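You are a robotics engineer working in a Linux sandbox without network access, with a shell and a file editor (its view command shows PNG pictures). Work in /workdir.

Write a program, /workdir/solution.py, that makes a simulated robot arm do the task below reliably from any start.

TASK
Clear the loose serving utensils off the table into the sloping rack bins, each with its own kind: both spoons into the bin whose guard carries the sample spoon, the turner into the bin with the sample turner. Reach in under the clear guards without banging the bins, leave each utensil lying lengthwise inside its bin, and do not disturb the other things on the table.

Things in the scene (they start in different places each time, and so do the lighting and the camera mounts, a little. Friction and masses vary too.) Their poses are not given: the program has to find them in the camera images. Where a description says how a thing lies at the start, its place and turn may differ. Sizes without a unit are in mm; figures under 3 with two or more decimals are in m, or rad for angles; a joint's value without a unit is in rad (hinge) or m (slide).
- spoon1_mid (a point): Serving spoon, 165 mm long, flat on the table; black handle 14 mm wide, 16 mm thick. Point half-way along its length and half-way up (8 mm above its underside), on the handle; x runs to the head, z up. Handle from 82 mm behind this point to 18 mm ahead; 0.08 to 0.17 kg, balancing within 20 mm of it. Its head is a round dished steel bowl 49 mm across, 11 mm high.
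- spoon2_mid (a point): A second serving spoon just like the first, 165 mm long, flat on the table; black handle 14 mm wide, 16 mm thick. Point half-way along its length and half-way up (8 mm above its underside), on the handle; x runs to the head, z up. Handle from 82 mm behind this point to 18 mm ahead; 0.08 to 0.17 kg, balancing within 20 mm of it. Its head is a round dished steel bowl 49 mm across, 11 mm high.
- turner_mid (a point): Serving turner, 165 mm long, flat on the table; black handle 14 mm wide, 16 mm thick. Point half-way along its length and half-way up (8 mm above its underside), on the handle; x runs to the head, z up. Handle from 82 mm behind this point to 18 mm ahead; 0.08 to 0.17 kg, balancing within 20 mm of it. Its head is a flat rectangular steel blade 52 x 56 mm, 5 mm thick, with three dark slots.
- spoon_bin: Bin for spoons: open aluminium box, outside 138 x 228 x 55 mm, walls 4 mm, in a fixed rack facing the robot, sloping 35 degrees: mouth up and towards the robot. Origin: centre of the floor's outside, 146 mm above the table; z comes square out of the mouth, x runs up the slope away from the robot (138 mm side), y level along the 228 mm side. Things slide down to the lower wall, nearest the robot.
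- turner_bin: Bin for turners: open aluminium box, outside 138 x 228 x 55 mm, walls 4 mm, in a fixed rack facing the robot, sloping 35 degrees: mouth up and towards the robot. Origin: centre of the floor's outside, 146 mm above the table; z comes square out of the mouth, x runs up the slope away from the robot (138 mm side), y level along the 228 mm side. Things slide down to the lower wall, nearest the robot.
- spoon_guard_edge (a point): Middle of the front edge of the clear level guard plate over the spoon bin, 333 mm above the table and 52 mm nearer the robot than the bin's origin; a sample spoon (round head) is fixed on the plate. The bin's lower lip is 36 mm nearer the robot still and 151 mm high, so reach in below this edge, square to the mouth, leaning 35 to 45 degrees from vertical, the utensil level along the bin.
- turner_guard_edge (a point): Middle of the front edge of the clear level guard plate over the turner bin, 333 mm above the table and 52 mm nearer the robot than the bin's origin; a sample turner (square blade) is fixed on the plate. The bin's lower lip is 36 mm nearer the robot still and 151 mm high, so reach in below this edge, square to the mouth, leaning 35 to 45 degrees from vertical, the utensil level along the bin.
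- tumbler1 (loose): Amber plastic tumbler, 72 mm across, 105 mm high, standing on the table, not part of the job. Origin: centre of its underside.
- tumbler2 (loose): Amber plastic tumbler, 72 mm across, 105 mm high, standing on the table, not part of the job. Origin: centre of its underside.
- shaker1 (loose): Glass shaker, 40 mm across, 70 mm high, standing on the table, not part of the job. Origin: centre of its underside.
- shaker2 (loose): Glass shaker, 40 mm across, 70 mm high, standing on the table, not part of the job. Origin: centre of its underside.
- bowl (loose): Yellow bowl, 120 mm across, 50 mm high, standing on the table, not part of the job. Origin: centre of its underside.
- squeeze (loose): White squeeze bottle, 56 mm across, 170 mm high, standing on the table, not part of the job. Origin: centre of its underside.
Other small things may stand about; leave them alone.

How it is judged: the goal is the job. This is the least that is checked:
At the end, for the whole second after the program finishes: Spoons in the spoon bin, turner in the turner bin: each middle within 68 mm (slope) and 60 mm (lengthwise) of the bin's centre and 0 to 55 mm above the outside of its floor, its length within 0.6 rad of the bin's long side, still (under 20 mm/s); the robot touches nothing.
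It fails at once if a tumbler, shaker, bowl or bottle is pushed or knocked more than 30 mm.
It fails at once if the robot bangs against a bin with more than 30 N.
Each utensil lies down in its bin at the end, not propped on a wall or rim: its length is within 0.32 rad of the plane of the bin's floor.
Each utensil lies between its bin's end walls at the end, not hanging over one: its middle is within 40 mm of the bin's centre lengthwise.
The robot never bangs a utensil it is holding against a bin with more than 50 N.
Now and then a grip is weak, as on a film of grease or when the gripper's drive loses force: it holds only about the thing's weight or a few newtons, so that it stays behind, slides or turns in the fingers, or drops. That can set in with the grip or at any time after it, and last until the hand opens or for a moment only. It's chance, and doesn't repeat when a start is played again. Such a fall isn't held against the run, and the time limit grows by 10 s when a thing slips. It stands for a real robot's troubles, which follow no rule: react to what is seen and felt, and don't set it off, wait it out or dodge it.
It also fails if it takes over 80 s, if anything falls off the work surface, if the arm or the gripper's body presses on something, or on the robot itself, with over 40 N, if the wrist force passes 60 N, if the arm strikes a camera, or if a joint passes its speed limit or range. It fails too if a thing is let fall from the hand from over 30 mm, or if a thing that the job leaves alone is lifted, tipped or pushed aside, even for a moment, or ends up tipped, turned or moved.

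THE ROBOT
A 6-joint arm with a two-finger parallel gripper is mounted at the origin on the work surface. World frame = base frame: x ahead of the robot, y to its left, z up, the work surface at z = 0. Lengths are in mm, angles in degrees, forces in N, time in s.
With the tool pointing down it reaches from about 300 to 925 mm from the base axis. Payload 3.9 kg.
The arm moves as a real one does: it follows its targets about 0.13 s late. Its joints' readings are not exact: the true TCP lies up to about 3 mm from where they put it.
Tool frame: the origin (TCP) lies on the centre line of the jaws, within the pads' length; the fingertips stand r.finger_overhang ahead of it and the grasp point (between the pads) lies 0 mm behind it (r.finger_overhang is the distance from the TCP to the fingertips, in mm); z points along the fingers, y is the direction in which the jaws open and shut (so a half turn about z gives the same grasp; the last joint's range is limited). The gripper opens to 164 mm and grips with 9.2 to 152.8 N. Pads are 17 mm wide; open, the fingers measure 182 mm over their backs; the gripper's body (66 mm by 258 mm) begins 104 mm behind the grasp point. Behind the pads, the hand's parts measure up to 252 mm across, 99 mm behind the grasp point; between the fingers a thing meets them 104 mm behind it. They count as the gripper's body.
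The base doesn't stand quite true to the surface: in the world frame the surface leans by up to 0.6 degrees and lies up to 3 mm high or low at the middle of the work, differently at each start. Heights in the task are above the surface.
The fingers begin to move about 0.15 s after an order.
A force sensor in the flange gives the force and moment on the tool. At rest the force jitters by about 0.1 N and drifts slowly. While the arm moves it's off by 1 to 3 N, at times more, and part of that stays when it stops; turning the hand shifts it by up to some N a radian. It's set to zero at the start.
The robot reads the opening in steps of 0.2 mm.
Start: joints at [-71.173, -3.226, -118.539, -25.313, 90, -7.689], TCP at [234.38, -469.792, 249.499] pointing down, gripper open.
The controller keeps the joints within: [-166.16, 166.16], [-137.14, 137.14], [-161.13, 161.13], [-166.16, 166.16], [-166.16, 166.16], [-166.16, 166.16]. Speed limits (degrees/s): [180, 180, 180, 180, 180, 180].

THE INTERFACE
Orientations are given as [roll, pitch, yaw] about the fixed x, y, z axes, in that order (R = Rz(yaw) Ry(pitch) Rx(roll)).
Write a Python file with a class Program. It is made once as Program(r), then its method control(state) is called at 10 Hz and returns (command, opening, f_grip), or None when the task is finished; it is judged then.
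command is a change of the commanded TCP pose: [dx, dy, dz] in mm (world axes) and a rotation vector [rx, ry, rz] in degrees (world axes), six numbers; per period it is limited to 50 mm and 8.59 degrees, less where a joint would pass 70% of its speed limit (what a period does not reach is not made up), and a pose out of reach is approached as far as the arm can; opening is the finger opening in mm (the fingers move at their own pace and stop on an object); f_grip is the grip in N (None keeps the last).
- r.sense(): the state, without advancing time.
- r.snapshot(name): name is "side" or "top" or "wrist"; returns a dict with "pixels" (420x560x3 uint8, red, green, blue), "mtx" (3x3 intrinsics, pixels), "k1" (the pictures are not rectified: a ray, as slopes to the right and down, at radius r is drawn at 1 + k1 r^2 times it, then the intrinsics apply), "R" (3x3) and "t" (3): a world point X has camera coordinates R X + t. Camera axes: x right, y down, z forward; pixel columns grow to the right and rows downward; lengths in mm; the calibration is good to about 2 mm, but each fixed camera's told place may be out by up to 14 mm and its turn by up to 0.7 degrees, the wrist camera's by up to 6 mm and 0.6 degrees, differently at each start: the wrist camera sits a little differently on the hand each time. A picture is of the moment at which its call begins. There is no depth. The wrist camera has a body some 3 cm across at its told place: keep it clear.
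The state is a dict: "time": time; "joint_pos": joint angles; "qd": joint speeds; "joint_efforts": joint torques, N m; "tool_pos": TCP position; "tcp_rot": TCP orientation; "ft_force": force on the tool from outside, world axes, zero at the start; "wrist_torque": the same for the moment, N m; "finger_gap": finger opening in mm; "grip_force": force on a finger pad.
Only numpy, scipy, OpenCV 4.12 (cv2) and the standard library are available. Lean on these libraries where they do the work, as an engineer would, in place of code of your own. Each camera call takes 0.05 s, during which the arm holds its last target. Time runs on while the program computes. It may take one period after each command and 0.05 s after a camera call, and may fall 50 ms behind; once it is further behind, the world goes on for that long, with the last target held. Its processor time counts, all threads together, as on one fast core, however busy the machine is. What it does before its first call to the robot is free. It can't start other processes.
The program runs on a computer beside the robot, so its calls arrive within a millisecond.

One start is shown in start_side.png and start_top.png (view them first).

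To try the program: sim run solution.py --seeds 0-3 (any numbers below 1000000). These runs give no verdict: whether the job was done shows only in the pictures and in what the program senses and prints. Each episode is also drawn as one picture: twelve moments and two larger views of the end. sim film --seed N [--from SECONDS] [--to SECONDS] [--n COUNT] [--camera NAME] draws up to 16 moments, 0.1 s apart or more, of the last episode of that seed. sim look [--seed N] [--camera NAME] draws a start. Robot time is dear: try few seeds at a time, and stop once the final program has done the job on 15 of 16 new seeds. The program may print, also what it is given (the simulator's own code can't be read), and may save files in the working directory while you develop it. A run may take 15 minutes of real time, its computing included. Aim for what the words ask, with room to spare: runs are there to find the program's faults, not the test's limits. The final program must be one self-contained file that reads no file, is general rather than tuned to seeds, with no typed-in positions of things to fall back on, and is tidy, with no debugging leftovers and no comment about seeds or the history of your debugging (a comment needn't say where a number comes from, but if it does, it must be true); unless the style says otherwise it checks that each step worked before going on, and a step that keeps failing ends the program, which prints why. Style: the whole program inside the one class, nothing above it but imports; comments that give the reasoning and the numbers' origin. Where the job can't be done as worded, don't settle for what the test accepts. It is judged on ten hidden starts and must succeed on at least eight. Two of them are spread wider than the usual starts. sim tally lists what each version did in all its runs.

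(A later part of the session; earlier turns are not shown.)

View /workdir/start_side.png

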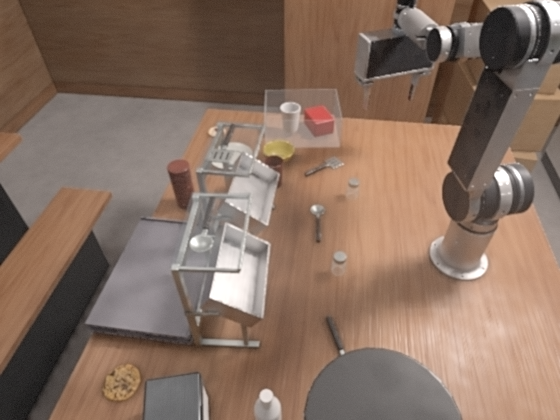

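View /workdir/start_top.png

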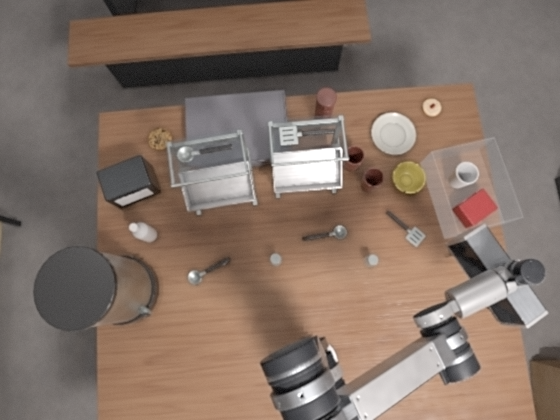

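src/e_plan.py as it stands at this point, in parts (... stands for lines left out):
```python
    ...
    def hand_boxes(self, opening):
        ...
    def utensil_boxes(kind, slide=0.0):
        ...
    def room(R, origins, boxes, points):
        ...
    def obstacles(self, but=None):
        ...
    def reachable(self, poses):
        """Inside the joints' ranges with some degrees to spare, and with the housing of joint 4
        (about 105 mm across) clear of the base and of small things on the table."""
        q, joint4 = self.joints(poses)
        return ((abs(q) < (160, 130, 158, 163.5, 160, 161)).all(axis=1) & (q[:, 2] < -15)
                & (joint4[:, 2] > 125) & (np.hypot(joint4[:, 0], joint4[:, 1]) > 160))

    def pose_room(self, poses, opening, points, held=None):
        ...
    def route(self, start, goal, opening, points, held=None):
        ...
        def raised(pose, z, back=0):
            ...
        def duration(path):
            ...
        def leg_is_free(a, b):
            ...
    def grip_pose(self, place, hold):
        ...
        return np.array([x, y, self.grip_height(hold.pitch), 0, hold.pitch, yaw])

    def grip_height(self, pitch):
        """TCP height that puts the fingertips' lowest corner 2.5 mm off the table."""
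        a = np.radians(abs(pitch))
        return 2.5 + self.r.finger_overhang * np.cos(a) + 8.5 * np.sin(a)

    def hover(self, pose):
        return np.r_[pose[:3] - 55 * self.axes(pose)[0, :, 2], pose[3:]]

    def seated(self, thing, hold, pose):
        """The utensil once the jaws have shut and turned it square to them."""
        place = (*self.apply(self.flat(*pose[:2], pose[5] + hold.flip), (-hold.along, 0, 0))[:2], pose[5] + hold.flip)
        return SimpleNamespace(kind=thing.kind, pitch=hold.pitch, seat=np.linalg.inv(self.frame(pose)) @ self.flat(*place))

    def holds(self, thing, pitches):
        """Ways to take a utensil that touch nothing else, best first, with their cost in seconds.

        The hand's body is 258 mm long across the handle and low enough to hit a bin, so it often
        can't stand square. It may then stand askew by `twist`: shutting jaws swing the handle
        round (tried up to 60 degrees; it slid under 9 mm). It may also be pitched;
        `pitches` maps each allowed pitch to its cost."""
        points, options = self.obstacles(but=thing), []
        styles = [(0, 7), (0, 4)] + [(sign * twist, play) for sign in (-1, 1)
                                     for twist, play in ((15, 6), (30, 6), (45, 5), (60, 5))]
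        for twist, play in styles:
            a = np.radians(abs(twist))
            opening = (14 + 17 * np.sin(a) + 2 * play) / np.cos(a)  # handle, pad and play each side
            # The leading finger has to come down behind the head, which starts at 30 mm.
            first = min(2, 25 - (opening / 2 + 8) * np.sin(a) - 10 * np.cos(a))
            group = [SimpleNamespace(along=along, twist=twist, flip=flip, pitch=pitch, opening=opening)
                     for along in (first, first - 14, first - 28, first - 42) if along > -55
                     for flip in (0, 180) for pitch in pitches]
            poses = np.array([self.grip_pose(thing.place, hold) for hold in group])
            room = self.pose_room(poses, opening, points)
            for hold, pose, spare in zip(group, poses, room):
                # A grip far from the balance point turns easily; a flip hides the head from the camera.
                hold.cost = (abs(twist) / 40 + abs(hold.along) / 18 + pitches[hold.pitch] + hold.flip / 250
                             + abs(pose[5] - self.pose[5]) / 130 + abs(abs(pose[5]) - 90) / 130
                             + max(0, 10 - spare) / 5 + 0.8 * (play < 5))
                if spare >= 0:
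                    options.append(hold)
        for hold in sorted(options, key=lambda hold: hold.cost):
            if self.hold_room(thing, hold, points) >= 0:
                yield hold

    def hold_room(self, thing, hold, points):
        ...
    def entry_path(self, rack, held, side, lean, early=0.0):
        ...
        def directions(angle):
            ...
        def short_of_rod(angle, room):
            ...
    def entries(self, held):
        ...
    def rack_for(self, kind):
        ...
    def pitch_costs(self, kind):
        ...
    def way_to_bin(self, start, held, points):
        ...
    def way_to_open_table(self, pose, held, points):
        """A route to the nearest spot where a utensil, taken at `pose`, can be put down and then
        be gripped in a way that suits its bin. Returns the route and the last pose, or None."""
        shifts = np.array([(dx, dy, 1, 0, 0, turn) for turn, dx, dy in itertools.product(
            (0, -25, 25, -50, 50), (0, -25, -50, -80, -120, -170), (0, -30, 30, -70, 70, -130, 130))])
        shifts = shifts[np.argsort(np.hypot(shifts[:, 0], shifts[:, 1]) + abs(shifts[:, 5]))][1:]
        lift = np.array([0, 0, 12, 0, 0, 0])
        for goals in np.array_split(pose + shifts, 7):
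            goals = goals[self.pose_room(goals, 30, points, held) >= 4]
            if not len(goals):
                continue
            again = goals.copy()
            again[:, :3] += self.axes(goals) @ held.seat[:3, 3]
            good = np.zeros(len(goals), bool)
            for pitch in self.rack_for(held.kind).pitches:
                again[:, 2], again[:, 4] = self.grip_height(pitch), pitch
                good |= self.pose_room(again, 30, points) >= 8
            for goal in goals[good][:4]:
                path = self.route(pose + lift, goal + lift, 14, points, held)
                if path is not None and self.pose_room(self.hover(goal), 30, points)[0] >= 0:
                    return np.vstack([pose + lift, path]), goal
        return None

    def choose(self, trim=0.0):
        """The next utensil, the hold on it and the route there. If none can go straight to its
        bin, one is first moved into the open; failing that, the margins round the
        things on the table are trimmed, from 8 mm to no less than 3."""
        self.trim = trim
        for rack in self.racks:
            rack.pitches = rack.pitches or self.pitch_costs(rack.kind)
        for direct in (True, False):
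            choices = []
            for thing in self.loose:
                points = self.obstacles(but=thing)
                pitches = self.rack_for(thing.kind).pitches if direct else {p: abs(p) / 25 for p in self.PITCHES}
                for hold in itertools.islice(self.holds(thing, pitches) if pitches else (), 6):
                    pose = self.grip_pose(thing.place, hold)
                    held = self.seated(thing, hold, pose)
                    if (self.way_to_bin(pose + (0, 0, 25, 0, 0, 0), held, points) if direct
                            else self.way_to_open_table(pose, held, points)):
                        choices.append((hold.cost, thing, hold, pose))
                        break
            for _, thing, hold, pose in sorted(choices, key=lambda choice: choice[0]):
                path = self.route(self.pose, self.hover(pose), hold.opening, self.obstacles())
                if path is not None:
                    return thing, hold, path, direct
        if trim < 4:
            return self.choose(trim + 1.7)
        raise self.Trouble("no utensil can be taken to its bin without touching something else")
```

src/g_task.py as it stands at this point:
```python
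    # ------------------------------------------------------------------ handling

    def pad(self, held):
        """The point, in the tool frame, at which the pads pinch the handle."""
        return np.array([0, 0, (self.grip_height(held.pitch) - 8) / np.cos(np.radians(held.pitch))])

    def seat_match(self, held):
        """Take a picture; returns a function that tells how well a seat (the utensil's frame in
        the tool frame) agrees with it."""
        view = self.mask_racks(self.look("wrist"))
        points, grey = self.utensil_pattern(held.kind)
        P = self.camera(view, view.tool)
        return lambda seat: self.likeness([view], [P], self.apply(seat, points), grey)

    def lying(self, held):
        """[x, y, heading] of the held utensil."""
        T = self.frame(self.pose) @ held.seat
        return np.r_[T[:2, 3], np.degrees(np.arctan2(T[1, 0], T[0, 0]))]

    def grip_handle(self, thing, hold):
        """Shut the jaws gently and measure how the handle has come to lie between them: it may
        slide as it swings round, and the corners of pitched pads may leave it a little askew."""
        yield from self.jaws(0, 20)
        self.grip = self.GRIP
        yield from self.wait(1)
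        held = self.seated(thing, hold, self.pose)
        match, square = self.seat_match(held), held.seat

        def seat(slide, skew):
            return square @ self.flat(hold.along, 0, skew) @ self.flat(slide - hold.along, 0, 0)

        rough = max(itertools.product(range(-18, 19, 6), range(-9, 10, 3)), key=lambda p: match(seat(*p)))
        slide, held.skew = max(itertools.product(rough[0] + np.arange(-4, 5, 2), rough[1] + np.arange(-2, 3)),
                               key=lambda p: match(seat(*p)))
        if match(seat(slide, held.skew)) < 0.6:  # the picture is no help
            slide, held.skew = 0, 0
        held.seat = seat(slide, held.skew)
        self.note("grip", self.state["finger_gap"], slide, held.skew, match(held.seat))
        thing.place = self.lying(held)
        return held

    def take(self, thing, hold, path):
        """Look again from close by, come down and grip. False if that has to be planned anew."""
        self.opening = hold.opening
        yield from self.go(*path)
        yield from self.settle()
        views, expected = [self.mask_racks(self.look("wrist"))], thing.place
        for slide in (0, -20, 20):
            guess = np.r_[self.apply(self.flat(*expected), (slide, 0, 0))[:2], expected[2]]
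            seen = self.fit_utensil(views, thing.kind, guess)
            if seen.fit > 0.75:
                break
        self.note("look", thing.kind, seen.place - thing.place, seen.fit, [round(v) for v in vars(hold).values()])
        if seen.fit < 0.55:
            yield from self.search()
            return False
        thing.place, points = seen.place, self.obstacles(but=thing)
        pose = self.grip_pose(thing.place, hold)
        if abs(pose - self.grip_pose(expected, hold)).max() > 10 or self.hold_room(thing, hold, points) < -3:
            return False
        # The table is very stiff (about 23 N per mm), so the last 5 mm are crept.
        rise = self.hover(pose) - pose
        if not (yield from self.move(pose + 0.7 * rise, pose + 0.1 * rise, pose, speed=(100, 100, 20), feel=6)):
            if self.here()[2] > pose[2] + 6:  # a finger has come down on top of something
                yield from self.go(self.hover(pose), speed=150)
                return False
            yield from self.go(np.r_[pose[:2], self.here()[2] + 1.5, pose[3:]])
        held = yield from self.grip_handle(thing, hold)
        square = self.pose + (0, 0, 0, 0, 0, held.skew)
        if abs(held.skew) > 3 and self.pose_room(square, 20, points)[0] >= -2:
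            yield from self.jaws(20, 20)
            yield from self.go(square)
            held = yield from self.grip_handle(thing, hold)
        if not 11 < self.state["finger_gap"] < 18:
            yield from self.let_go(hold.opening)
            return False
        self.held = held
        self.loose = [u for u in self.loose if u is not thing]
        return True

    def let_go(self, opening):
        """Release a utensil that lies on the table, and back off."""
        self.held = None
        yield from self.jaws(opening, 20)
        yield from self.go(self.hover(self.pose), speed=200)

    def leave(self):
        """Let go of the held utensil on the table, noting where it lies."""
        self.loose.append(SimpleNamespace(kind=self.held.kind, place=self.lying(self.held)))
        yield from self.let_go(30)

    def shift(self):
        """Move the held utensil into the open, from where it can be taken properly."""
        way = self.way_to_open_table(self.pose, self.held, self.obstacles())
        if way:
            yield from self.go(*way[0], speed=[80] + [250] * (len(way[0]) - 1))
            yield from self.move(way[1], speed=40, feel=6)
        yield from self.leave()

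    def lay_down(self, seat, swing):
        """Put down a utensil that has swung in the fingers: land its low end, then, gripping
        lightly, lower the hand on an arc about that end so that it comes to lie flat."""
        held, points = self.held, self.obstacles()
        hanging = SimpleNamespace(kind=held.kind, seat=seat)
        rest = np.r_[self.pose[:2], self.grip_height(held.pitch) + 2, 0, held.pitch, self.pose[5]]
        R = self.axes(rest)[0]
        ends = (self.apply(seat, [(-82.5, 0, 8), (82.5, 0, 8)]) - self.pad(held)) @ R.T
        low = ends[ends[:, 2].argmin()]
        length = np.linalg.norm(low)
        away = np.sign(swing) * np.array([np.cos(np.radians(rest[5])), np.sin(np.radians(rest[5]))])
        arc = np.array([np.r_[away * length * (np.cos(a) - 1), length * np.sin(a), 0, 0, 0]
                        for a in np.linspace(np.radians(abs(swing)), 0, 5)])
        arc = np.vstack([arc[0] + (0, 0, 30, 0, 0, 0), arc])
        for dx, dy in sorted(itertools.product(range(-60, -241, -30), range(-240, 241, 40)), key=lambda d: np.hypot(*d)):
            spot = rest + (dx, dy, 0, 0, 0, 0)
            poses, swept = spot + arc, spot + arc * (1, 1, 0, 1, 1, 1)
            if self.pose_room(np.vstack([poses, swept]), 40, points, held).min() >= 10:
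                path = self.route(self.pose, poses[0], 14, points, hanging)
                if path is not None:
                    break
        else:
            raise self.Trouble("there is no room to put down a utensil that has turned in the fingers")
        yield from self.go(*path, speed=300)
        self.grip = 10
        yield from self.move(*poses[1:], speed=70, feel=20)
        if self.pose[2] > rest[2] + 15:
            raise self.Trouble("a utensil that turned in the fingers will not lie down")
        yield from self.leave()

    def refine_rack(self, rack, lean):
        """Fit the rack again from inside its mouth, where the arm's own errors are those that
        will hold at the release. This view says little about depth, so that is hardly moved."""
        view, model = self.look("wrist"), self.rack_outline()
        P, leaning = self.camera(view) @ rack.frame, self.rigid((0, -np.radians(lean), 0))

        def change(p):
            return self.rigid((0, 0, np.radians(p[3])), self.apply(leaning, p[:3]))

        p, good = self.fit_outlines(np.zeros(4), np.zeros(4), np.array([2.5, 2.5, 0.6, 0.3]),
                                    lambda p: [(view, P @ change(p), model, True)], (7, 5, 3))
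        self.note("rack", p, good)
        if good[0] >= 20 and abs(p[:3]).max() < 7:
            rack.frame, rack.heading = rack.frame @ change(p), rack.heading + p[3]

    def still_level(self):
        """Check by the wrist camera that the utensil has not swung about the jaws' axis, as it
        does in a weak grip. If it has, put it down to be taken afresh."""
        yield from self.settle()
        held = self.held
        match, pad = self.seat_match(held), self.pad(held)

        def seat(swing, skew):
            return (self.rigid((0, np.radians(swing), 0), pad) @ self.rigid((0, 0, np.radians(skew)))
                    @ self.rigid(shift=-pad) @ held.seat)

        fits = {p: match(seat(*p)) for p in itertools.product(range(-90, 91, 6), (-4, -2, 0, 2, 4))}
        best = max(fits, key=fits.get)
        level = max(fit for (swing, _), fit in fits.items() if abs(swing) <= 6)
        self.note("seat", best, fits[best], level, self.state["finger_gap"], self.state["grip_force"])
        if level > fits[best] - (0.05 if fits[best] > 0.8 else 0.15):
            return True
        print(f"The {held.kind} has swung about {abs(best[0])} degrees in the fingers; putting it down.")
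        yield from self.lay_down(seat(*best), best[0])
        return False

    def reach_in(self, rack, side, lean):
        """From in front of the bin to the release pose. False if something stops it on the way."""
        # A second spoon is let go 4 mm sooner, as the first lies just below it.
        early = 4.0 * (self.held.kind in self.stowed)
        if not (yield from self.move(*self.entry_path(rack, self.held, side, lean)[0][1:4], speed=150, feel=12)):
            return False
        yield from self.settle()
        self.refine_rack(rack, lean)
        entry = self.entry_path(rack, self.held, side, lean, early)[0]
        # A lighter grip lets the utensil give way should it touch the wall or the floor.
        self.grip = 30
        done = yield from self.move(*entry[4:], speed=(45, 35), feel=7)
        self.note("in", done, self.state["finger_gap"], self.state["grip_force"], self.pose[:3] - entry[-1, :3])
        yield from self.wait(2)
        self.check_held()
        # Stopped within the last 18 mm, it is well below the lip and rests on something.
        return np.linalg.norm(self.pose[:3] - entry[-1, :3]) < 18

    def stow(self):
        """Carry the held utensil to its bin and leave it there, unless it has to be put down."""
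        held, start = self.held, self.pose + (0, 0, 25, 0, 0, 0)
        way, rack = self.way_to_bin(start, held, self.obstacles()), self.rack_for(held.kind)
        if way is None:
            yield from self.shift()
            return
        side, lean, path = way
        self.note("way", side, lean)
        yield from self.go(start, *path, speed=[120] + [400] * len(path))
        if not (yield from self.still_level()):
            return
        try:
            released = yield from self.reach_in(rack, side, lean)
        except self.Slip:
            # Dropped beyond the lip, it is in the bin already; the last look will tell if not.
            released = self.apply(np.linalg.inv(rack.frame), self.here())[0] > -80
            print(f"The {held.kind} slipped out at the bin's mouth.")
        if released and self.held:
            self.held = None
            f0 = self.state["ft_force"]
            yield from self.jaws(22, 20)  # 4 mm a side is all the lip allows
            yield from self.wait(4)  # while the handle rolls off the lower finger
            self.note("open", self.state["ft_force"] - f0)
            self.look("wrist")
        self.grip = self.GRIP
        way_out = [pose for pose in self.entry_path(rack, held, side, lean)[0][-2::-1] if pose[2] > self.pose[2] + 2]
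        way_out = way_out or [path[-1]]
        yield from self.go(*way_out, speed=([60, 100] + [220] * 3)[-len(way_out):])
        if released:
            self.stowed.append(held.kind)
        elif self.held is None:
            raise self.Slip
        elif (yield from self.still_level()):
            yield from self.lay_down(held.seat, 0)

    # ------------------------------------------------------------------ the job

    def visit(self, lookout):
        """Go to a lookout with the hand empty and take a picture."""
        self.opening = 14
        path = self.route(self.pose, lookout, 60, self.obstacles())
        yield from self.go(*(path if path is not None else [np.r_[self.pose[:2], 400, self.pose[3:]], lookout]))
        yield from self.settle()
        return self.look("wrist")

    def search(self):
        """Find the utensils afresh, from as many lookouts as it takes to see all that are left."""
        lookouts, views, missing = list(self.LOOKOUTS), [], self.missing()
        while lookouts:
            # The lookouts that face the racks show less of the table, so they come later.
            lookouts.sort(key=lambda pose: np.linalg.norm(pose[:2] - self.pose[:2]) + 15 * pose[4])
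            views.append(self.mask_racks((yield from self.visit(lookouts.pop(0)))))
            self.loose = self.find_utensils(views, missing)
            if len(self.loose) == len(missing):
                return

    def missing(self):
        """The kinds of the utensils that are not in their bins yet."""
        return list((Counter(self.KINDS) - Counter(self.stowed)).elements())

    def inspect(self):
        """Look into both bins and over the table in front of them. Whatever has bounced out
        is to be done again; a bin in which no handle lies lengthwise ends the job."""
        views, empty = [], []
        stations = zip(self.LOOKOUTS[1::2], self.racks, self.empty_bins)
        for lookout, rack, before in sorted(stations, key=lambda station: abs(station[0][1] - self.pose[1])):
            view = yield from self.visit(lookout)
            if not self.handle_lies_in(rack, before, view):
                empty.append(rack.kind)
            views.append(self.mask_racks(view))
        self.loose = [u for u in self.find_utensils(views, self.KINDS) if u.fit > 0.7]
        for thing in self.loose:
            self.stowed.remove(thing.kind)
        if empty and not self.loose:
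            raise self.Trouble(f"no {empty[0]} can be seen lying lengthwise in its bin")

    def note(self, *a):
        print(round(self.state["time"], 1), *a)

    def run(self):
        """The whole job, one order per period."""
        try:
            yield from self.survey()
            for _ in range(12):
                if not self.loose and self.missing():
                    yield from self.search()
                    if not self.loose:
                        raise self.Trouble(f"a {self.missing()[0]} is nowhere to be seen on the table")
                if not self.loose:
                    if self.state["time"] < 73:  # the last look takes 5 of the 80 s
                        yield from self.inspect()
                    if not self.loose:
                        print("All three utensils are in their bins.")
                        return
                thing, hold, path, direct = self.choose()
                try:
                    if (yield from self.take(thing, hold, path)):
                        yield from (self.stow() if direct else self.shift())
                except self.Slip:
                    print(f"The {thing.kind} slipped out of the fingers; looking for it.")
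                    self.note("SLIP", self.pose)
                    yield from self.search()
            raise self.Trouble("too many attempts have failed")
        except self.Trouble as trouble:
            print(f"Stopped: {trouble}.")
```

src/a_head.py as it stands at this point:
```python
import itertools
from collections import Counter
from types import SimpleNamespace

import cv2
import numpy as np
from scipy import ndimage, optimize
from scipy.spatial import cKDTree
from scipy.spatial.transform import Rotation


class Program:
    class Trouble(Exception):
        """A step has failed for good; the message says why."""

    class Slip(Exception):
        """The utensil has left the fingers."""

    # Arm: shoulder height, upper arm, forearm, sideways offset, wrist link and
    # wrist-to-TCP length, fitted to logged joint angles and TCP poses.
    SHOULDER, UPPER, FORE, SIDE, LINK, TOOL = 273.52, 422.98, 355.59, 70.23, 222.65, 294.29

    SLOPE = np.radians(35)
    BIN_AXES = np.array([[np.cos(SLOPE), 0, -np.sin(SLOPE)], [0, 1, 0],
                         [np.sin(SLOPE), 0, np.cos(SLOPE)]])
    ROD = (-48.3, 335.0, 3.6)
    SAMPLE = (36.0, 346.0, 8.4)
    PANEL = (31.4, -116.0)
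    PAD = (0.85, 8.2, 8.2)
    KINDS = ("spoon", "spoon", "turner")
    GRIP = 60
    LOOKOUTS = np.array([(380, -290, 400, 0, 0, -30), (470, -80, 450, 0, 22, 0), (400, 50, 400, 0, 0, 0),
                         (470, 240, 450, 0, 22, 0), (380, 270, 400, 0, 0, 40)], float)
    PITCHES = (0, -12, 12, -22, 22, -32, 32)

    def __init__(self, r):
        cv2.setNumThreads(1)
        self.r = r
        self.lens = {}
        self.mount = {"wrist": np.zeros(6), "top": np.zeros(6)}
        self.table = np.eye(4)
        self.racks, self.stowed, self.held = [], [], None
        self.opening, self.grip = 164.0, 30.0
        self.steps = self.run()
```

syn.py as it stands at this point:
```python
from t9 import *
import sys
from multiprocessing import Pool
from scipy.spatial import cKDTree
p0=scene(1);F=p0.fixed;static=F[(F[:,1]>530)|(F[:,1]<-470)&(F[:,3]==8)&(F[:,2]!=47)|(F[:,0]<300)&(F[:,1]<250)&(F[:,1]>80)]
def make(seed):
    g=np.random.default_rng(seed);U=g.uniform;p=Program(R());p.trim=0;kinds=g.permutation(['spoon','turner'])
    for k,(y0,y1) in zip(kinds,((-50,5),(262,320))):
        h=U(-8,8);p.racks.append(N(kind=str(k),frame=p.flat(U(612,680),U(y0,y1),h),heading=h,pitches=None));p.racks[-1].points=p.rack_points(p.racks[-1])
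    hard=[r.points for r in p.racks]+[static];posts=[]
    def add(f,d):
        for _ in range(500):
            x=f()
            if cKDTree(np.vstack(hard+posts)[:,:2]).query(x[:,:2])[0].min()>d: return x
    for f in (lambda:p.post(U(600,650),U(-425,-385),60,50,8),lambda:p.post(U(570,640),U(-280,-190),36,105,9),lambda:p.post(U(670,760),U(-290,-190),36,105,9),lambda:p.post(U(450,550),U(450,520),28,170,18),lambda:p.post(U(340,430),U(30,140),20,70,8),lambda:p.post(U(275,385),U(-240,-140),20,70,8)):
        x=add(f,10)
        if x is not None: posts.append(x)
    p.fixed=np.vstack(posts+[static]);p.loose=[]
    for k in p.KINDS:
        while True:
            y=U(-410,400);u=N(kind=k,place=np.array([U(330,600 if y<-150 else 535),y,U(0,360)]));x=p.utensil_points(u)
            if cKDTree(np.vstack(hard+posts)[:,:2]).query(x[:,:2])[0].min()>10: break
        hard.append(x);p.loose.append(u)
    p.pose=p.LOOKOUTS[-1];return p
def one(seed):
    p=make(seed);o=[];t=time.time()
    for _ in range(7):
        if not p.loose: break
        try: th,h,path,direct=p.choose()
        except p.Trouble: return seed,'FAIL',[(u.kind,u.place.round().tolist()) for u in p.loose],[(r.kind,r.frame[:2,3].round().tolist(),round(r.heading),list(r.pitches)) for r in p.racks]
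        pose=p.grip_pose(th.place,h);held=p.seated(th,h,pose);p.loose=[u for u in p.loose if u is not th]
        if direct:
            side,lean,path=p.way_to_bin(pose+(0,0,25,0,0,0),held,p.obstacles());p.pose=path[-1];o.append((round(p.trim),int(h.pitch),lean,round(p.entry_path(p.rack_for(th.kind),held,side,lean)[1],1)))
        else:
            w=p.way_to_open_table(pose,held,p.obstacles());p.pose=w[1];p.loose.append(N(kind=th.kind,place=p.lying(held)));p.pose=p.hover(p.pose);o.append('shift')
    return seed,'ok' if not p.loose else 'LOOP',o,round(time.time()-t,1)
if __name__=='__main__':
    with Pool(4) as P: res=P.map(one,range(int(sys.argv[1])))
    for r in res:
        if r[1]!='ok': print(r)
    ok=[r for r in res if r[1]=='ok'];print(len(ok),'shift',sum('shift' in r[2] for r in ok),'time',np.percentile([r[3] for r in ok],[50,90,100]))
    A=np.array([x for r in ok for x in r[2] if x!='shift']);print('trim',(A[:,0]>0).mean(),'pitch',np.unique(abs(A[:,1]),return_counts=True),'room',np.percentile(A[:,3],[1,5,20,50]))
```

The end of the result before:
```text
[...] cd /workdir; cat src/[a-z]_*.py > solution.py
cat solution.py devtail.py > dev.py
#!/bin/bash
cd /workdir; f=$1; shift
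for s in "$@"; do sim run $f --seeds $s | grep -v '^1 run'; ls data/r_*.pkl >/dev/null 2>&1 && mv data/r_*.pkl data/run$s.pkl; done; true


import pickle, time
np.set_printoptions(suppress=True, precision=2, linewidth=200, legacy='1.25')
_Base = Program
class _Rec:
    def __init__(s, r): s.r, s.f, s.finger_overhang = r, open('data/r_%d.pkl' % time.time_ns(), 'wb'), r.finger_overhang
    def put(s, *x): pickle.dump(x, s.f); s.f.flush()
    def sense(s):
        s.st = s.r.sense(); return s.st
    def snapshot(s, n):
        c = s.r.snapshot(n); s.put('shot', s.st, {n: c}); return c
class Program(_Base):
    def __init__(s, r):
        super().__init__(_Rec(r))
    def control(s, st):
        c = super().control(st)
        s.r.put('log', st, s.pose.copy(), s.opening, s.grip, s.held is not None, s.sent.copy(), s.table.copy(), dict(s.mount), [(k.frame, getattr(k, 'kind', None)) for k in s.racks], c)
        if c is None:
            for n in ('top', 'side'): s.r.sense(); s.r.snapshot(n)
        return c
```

```bash
cd /workdir && cat t9.py; cat > dg.py <<'E'
from syn import *
import itertools
for seed in map(int,sys.argv[1:]):
    p=make(seed)
    for _ in range(4):
        if not p.loose: break
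        try: th,h,path,direct=p.choose()
        except p.Trouble: break
        if not direct: break
        pose=p.grip_pose(th.place,h);held=p.seated(th,h,pose);p.loose=[u for u in p.loose if u is not th]
        side,lean,path=p.way_to_bin(pose+(0,0,25,0,0,0),held,p.obstacles());p.pose=path[-1]
    p.trim=0
    print('==',seed,[(r.kind,r.frame[:2,3].round().tolist(),round(r.heading),list(r.pitches)) for r in p.racks])
    for th in p.loose:
        pts=p.obstacles(but=th);pit=p.rack_for(th.kind).pitches
        H=list(p.holds(th,pit)) if pit else []
        print(th.kind,th.place.round(),'holds',len(H),'any',len(list(p.holds(th,{q:0 for q in p.PITCHES}))))
        for h in H[:5]:
            pose=p.grip_pose(th.place,h);held=p.seated(th,h,pose)
            print('   ',[round(v) for v in vars(h).values()],pose.round(),'entries',[(e[1],e[2]) for e in p.entries(held)],'way',p.way_to_bin(pose+(0,0,25,0,0,0),held,pts) is not None,'come',p.route(p.pose,p.hover(pose),h.opening,p.obstacles()) is not None)
E
export OMP_NUM_THREADS=1 OPENBLAS_NUM_THREADS=1; python3 dg.py 10 12 47 49 67 77 84 127 146 176 195 0 23 177
```

```text
from off import *
def scene(s):
    p,look,sh=load(f'sv{s}')
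    V=[look(i) for i in range(6)];top=look(0,'top');top2=look(5,'top')
    par,good=p.calibrate([V[1],V[3],V[5]],[V[2],V[4]],top);p.read_samples([V[2],V[4],top])
    p.mask_hand(V[0]);[setattr(top,k,np.minimum(getattr(top,k),getattr(top2,k))) for k in ('grey','white','metal','other')]
    p.map_table([p.mask_racks(v) for v in [top]+V]);p.pose=p.LOOKOUTS[-1];return p
if __name__=='__main__':
  for s in SEEDS:
    p=scene(s);print(s,len(p.fixed),getattr(p,"trim",0))
    while p.loose:
        t=time.time()
        try: th,h,path,direct=p.choose()
        except p.Trouble as e: print('  FAIL',[u.place for u in p.loose]);break
        print('  ',th.kind,th.place.round(),{k:round(float(v),1) for k,v in vars(h).items()},direct,len(path),getattr(p,"trim",0),np.round(p.entries(p.seated(th,h,p.grip_pose(th.place,h))),1).tolist(),round(time.time()-t,2))
        p.loose=[u for u in p.loose if u is not th];r=[r for r in p.racks if r.kind==th.kind][0];p.pose=p.entry_path(r,p.seated(th,h,p.grip_pose(th.place,h)),1,56)[0][0]
    print([(r.kind,r.frame[:2,3].round(),round(r.heading),{k:round(float(v),1) for k,v in r.pitches.items()}) for r in p.racks])
== 10 [('turner', [668.0, -42.0], -5, [0, -12, 12, -22, 22, -32, 32]), ('spoon', [621.0, 302.0], 0, [0, -12, 12, -22, 22])]
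spoon [384.  76.  54.] holds 0 any 0
== 12 [('turner', [625.0, -40.0], 7, [-12, 12, -22, 22, -32, 32]), ('spoon', [628.0, 301.0], -2, [0, -12, 12, -22, 22])]
spoon [463. 349. 314.] holds 0 any 4
== 47 [('turner', [644.0, -44.0], 4, [-12, 12, -22, 22, -32, 32]), ('spoon', [634.0, 274.0], 7, [0, -12, 12, -22, 22, -32, 32])]
spoon [480. 174. 251.] holds 0 any 0
== 49 [('turner', [639.0, -16.0], 1, [-12, 12, -22, 22, -32, 32]), ('spoon', [613.0, 307.0], 2, [0, -12, 12, -22, 22])]
spoon [508.  59. 245.] holds 0 any 0
== 67 [('turner', [647.0, -34.0], -6, [-12, 12, -22, 22, -32, 32]), ('spoon', [641.0, 280.0], 2, [0, -12, 12, -22, 22, -32, 32])]
turner [330. -34.  73.] holds 114 any 114
    [2, 15, 180, -32, 31, 4] [331. -32.  16.   0. -32. -92.] entries [(-1, 58), (1, 56.5)] way True come False
    [2, 30, 180, -32, 40, 4] [331. -32.  16.   0. -32. -77.] entries [(-1, 58), (1, 56.5)] way True come True
    [-12, 15, 180, -32, 31, 4] [327. -45.  16.   0. -32. -92.] entries [(-1, 58), (1, 56.5)] way True come False
    [2, 15, 0, 32, 31, 4] [331. -32.  16.   0.  32.  88.] entries [(1, 58), (-1, 56.5)] way True come False
    [2, -30, 0, -32, 40, 5] [331. -32.  16.   0. -32.  43.] entries [(-1, 58), (1, 56.5)] way True come True
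== 77 [('spoon', [629.0, -32.0], 1, [-12, 12, -22, 22, -32, 32]), ('turner', [639.0, 308.0], -3, [0, -12, 12, -22, 22])]
spoon [ 410. -124.   42.] holds 176 any 241
    [2, 15, 0, 22, 31, 1] [ 411. -123.   16.    0.   22.   57.] entries [(1, 58)] way True come False
    [2, 30, 0, 22, 40, 2] [ 411. -123.   16.    0.   22.   72.] entries [(1, 58)] way True come False
    [-12, 15, 0, 22, 31, 2] [ 401. -132.   16.    0.   22.   57.] entries [(1, 58)] way True come False
    [-12, 30, 0, 22, 40, 2] [ 401. -132.   16.    0.   22.   72.] entries [(1, 58)] way True come False
    [-26, 15, 0, 22, 31, 3] [ 390. -141.   16.    0.   22.   57.] entries [(1, 58)] way True come False
spoon [ 339. -340.  292.] holds 219 any 279
    [2, -15, 0, 22, 31, 2] [ 340. -342.   16.    0.   22.  -83.] entries [(1, 58)] way False come False
    [2, -15, 180, -22, 31, 2] [ 340. -342.   16.    0.  -22.   97.] entries [(-1, 58)] way True come False
    [2, -30, 180, -22, 40, 3] [ 340. -342.   16.    0.  -22.   82.] entries [(-1, 58)] way True come True
    [2, -30, 180, 22, 40, 3] [ 340. -342.   16.    0.   22.   82.] entries [(1, 58)] way True come False
    [2, -30, 0, -22, 40, 3] [ 340. -342.   16.    0.  -22.  -98.] entries [(-1, 58)] way True come True
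turner [ 549. -243.   97.] holds 0 any 0
== 84 [('turner', [663.0, -1.0], 6, [0, -12, 12, -22, 22, -32, 32]), ('spoon', [662.0, 300.0], -4, [0, -12, 12, -22, 22])]
spoon [522. 158. 107.] holds 0 any 0
== 127 [('turner', [632.0, 0.0], -5, [-22, 22, -32, 32]), ('spoon', [652.0, 318.0], -3, [0, -12, 12, -22, 22])]
spoon [477. 365. 291.] holds 0 any 0
== 146 [('spoon', [641.0, -31.0], -2, [-12, 12, -22, 22, -32, 32]), ('turner', [623.0, 269.0], 6, [0, -12, 12, -22, 22, -32, 32])]
turner [438.  79.  91.] holds 0 any 0
== 176 [('turner', [675.0, -2.0], -6, [0, -12, 12, -22, 22, -32, 32]), ('spoon', [636.0, 310.0], 5, [0, -12, 12, -22, 22, -32, 32])]
turner [463. 176.  90.] holds 0 any 0
== 195 [('turner', [665.0, -33.0], -7, [0, -12, 12, -22, 22, -32, 32]), ('spoon', [624.0, 272.0], 2, [0, -12, 12, -22, 22, -32, 32])]
spoon [459. 384. 287.] holds 0 any 0
== 0 [('spoon', [615.0, -49.0], -4, [-22, 22, -32, 32]), ('turner', [674.0, 297.0], 5, [0, -12, 12, -22, 22, -32, 32])]
spoon [394.  16. 175.] holds 0 any 43
== 23 [('turner', [621.0, -44.0], 2, [-12, 12, -22, 22, -32, 32]), ('spoon', [670.0, 274.0], 2, [0, -12, 12, -22, 22, -32, 32])]
turner [500. -26. 262.] holds 6 any 6
    [-20, 60, 0, 32, 77, 6] [502.  -6.  16.   0.  32. -38.] entries [(1, 58)] way False come True
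    [-48, 45, 0, 32, 51, 7] [506.  21.  16.   0.  32. -53.] entries [(1, 58)] way False come True
    [-34, 60, 0, 32, 77, 8] [504.   8.  16.   0.  32. -38.] entries [(1, 58)] way False come True
    [-20, 60, 180, -32, 77, 8] [502.  -6.  16.   0. -32. 142.] entries [(-1, 58)] way False come False
    [-48, 45, 180, -32, 51, 9] [506.  21.  16.   0. -32. 127.] entries [(-1, 58)] way False come True
== 177 [('turner', [652.0, -20.0], -3, [-12, 12, -22, 22, -32, 32]), ('spoon', [623.0, 308.0], 5, [0, -12, 12, -22, 22, -32, 32])]
turner [526.  35.  99.] holds 0 any 0
```

```bash
cd /workdir && cat > dg2.py <<'E'
from syn import *
ims=[]
for seed in map(int,sys.argv[1:]):
    p=make(seed);im=np.full((450,700,3),255,np.uint8)
    P=p.obstacles();P=P[np.argsort(P[:,2])]
    for x,y,z,m in P:
        c=cv2.applyColorMap(np.uint8([[min(z/350*255,255)]]),cv2.COLORMAP_JET)[0,0].tolist()
        cv2.circle(im,(int(350-y*.55),int(450-x*.55)),1,c,-1)
    cv2.circle(im,(350,450),50,(0,0,0));cv2.putText(im,str(seed),(5,20),0,.7,(0,0,0));ims.append(im)
cv2.imwrite('m.png',np.vstack([np.hstack(ims[i:i+3]) for i in range(0,len(ims),3)]))
E
python3 dg2.py 10 47 49 67 77 84 127 146 176
```

View /workdir/m.png

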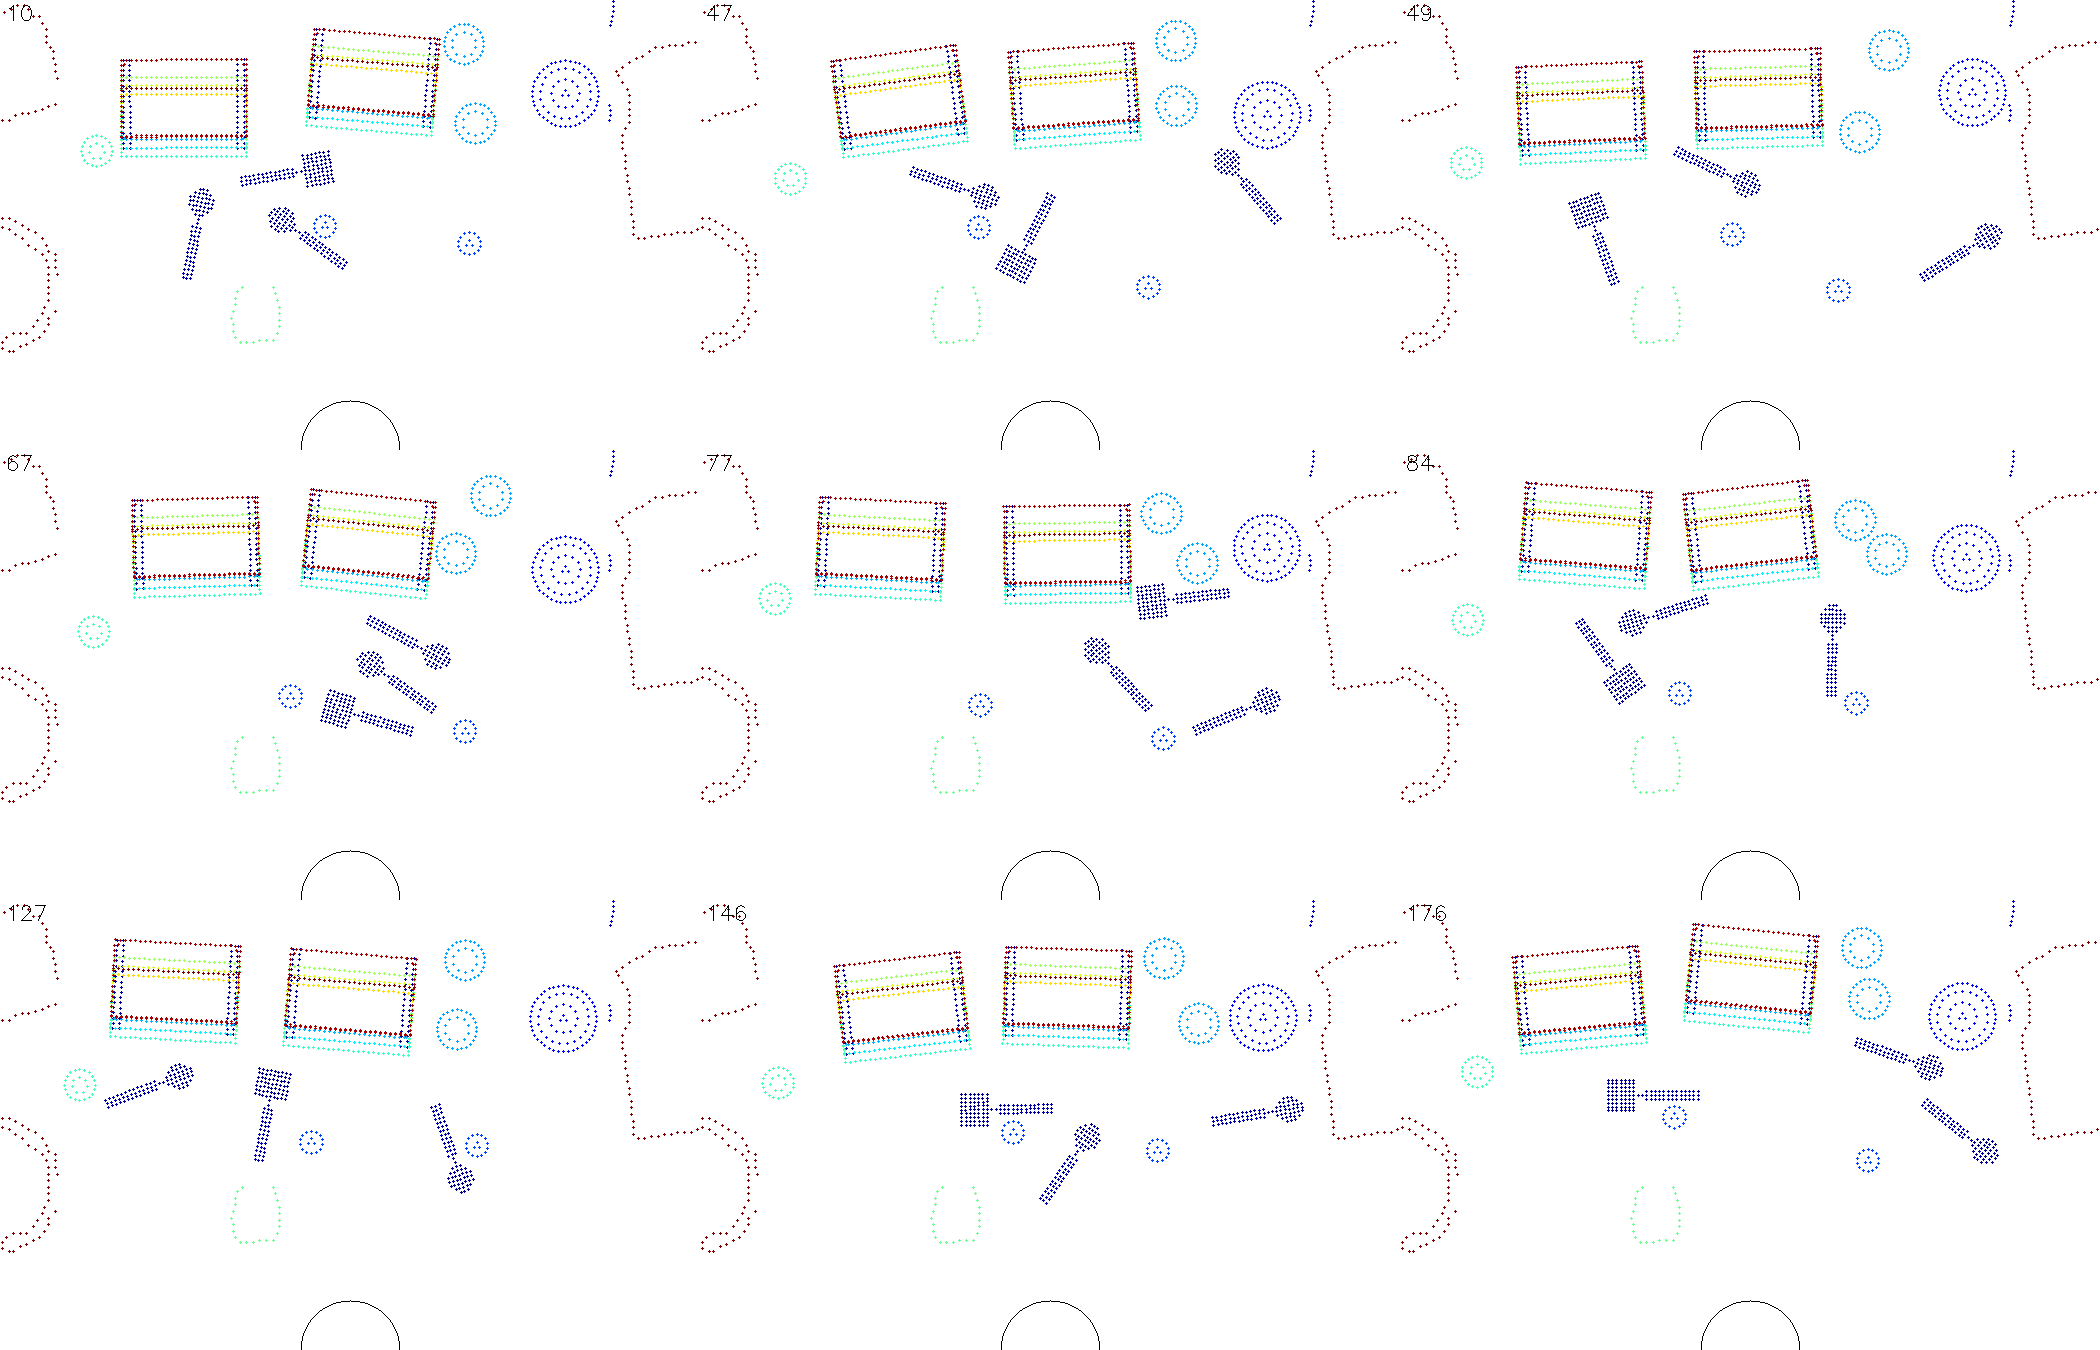

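```bash
cd /workdir && cat > dg3.py <<'E'
from syn import *
p=make(77)
for r in p.racks: r.pitches=p.pitch_costs(r.kind)
th=p.loose[0];h=next(p.holds(th,p.rack_for(th.kind).pitches));pose=p.hover(p.grip_pose(th.place,h));print(vars(h),pose)
for z in (pose[2],130,200,270,400):
    q=pose.copy();q[2]=z;print(z,p.pose_room(q,h.opening,p.obstacles()),p.joints(q))
q=pose.copy();q[2]=400
L=np.linspace(p.pose,q,12);print(p.pose_room(L,h.opening,p.obstacles()));print(p.joints(L)[0])
E
python3 dg3.py
```

```text
{'along': 2, 'twist': 15, 'flip': 0, 'pitch': 22, 'opening': np.float64(31.472316961991243), 'cost': np.float64(1.4207264957264956)} [ 399.77 -139.79   66.88    0.     22.     56.75]
66.87829044544323 [20.] (array([[ -44.2 ,    8.64, -151.73,  -65.98,  111.58, -101.78]]), array([[180.16, -77.22, 356.77]]))
130 [20.] (array([[ -44.2 ,   -5.86, -146.36,  -46.12,  111.58, -101.78]]), array([[180.16, -77.22, 419.89]]))
200 [20.] (array([[ -44.2 ,  -16.15, -138.43,  -27.9 ,  111.58, -101.78]]), array([[180.16, -77.22, 489.89]]))
270 [20.] (array([[ -44.2 ,  -21.67, -129.13,  -13.08,  111.58, -101.78]]), array([[180.16, -77.22, 559.89]]))
400 [20.] (array([[ -44.2 ,  -23.9 , -109.11,    9.17,  111.58, -101.78]]), array([[180.16, -77.22, 689.89]]))
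[ 20.  20.  20.  20. -99. -99. -99. -99. -99. -99.  20.  20.]
[[  26.73  -16.07 -103.77    2.31   90.    -13.27]
 [  21.88  -20.25 -107.6     0.76   90.67  -19.63]
 [  16.37  -24.06 -110.85   -0.36   91.79  -26.62]
 [  10.18  -27.4  -113.47   -1.02   93.38  -34.24]
 [   3.37  -30.13 -115.42   -1.18   95.42  -42.44]
 [  -3.94  -32.1  -116.66   -0.82   97.82  -51.12]
 [ -11.52  -33.17 -117.16    0.06  100.44  -60.11]
 [ -19.08  -33.25 -116.93    1.38  103.12  -69.17]
 [ -26.32  -32.29 -115.98    3.04  105.67  -78.05]
 [ -33.    -30.34 -114.34    4.93  107.97  -86.54]
 [ -38.98  -27.5  -112.05    6.98  109.94  -94.47]
 [ -44.2   -23.9  -109.11    9.17  111.58 -101.78]]
```

```bash
cd /workdir && python3 - <<'E'
import re
f='src/e_plan.py';s=open(f).read()
s=s.replace('''        (about 105 mm across) clear of the base and of small things on the table."""
        q, joint4 = self.joints(poses)
        return ((abs(q) < (160, 130, 158, 163.5, 160, 161)).all(axis=1) & (q[:, 2] < -15)
                & (joint4[:, 2] > 125) & (np.hypot(joint4[:, 0], joint4[:, 1]) > 160))''','''        (about 105 mm across) clear of the base, the shoulder and small things on the table."""
        q, joint4 = self.joints(poses)
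        off_axis = np.hypot(joint4[:, 0], joint4[:, 1]) > np.where(joint4[:, 2] > 470, 105, 160)
        in_range = (abs(q) < (160, 130, 158, 163.5, 160, 161)).all(axis=1) & (q[:, 2] < -15)
        return in_range & off_axis & (joint4[:, 2] > 125)''')
s=s.replace('''            for goal in goals[good][:4]:
                path = self.route(pose + lift, goal + lift, 14, points, held)
                if path is not None and self.pose_room(self.hover(goal), 30, points)[0] >= 0:
                    return np.vstack([pose + lift, path]), goal
        return None
''','''            for goal in goals[good][:4]:
                path = self.route(pose + lift, goal + lift, 14, points, held)
                if path is not None and self.pose_room(self.hover(goal), 30, points)[0] >= 0:
                    moved = SimpleNamespace(kind=held.kind, place=self.lying(held, goal))
                    if any(self.useful_holds(moved, points, True)):
                        return np.vstack([pose + lift, path]), goal
        return None

    def useful_holds(self, thing, points, direct):
        """Of the six best holds, those from which the utensil gets to its bin, or else into the open."""
        pitches = self.rack_for(thing.kind).pitches if direct else {p: abs(p) / 25 for p in self.PITCHES}
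        for hold in itertools.islice(self.holds(thing, pitches, points) if pitches else (), 6):
            pose = self.grip_pose(thing.place, hold)
            held = self.seated(thing, hold, pose)
            if (self.way_to_bin(pose + (0, 0, 25, 0, 0, 0), held, points) if direct
                    else self.way_to_open_table(pose, held, points)):
                yield hold
''')
a=s.index("            choices = []\n");b=s.index("        if trim < 4:")
s=s[:a]+'''            choices = []
            for thing in self.loose:
                holds = self.useful_holds(thing, self.obstacles(but=thing), direct)
                best = next(holds, None)
                if best:
                    choices.append((best.cost, thing, itertools.chain([best], holds)))
            for _, thing, holds in sorted(choices, key=lambda choice: choice[0]):
                for hold in holds:
                    above = self.hover(self.grip_pose(thing.place, hold))
                    path = self.route(self.pose, above, hold.opening, self.obstacles())
                    if path is not None:
                        return thing, hold, path, direct
'''+s[b:]
s=s.replace("def holds(self, thing, pitches):","def holds(self, thing, pitches, points):").replace("points, options = self.obstacles(but=thing), []\n        styles","options = []\n        styles")
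s=s.replace('''    def hover(self, pose):''','''    def lying(self, held, pose):
        """[x, y, heading] of the held utensil when the hand is at `pose`."""
        T = self.frame(pose) @ held.seat
        return np.r_[T[:2, 3], np.degrees(np.arctan2(T[1, 0], T[0, 0]))]

    def hover(self, pose):''')
open(f,'w').write(s)
f='src/g_task.py';s=open(f).read()
a=s.index("    def lying(");b=s.index("    def grip_handle")
s=s[:a]+s[b:]
s=s.replace("self.lying(held)","self.lying(held, self.pose)").replace("self.lying(self.held)","self.lying(self.held, self.pose)")
open(f,'w').write(s)
f='src/a_head.py';s=open(f).read()
s=s.replace("        self.opening, self.grip =","        self.trim = 0.0\n        self.opening, self.grip =")
open(f,'w').write(s)
s=open('syn.py').read().replace("p.lying(held)","p.lying(held,p.pose)");open('syn.py','w').write(s)
E
export OMP_NUM_THREADS=1 OPENBLAS_NUM_THREADS=1; time python3 syn.py 200
```

```text
(10, 'FAIL', [('spoon', [384.0, 76.0, 54.0])], [('turner', [668.0, -42.0], -5, [0, -12, 12, -22, 22, -32, 32]), ('spoon', [621.0, 302.0], 0, [0, -12, 12, -22, 22])])
(47, 'FAIL', [('spoon', [480.0, 174.0, 251.0])], [('turner', [644.0, -44.0], 4, [-12, 12, -22, 22, -32, 32]), ('spoon', [634.0, 274.0], 7, [0, -12, 12, -22, 22, -32, 32])])
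(49, 'FAIL', [('spoon', [508.0, 59.0, 245.0])], [('turner', [639.0, -16.0], 1, [-12, 12, -22, 22, -32, 32]), ('spoon', [613.0, 307.0], 2, [0, -12, 12, -22, 22])])
(77, 'FAIL', [('turner', [549.0, -243.0, 97.0])], [('spoon', [629.0, -32.0], 1, [-12, 12, -22, 22, -32, 32]), ('turner', [639.0, 308.0], -3, [0, -12, 12, -22, 22])])
(84, 'FAIL', [('spoon', [522.0, 158.0, 107.0])], [('turner', [663.0, -1.0], 6, [0, -12, 12, -22, 22, -32, 32]), ('spoon', [662.0, 300.0], -4, [0, -12, 12, -22, 22])])
(127, 'FAIL', [('spoon', [477.0, 365.0, 291.0])], [('turner', [632.0, 0.0], -5, [-22, 22, -32, 32]), ('spoon', [652.0, 318.0], -3, [0, -12, 12, -22, 22])])
(146, 'FAIL', [('turner', [438.0, 79.0, 91.0])], [('spoon', [641.0, -31.0], -2, [-12, 12, -22, 22, -32, 32]), ('turner', [623.0, 269.0], 6, [0, -12, 12, -22, 22, -32, 32])])
(176, 'FAIL', [('turner', [463.0, 176.0, 90.0])], [('turner', [675.0, -2.0], -6, [0, -12, 12, -22, 22, -32, 32]), ('spoon', [636.0, 310.0], 5, [0, -12, 12, -22, 22, -32, 32])])
(195, 'FAIL', [('spoon', [459.0, 384.0, 287.0])], [('turner', [665.0, -33.0], -7, [0, -12, 12, -22, 22, -32, 32]), ('spoon', [624.0, 272.0], 2, [0, -12, 12, -22, 22, -32, 32])])
191 shift 13 time [0.7 1.1 3.6]
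trim 0.013961605584642234 pitch (array([ 0., 12., 22., 32.]), array([165, 148, 204,  56])) room [ 4.4  7.6  9.3 10.2]

real	0m45.414s
user	2m45.159s
sys	0m0.263s
```

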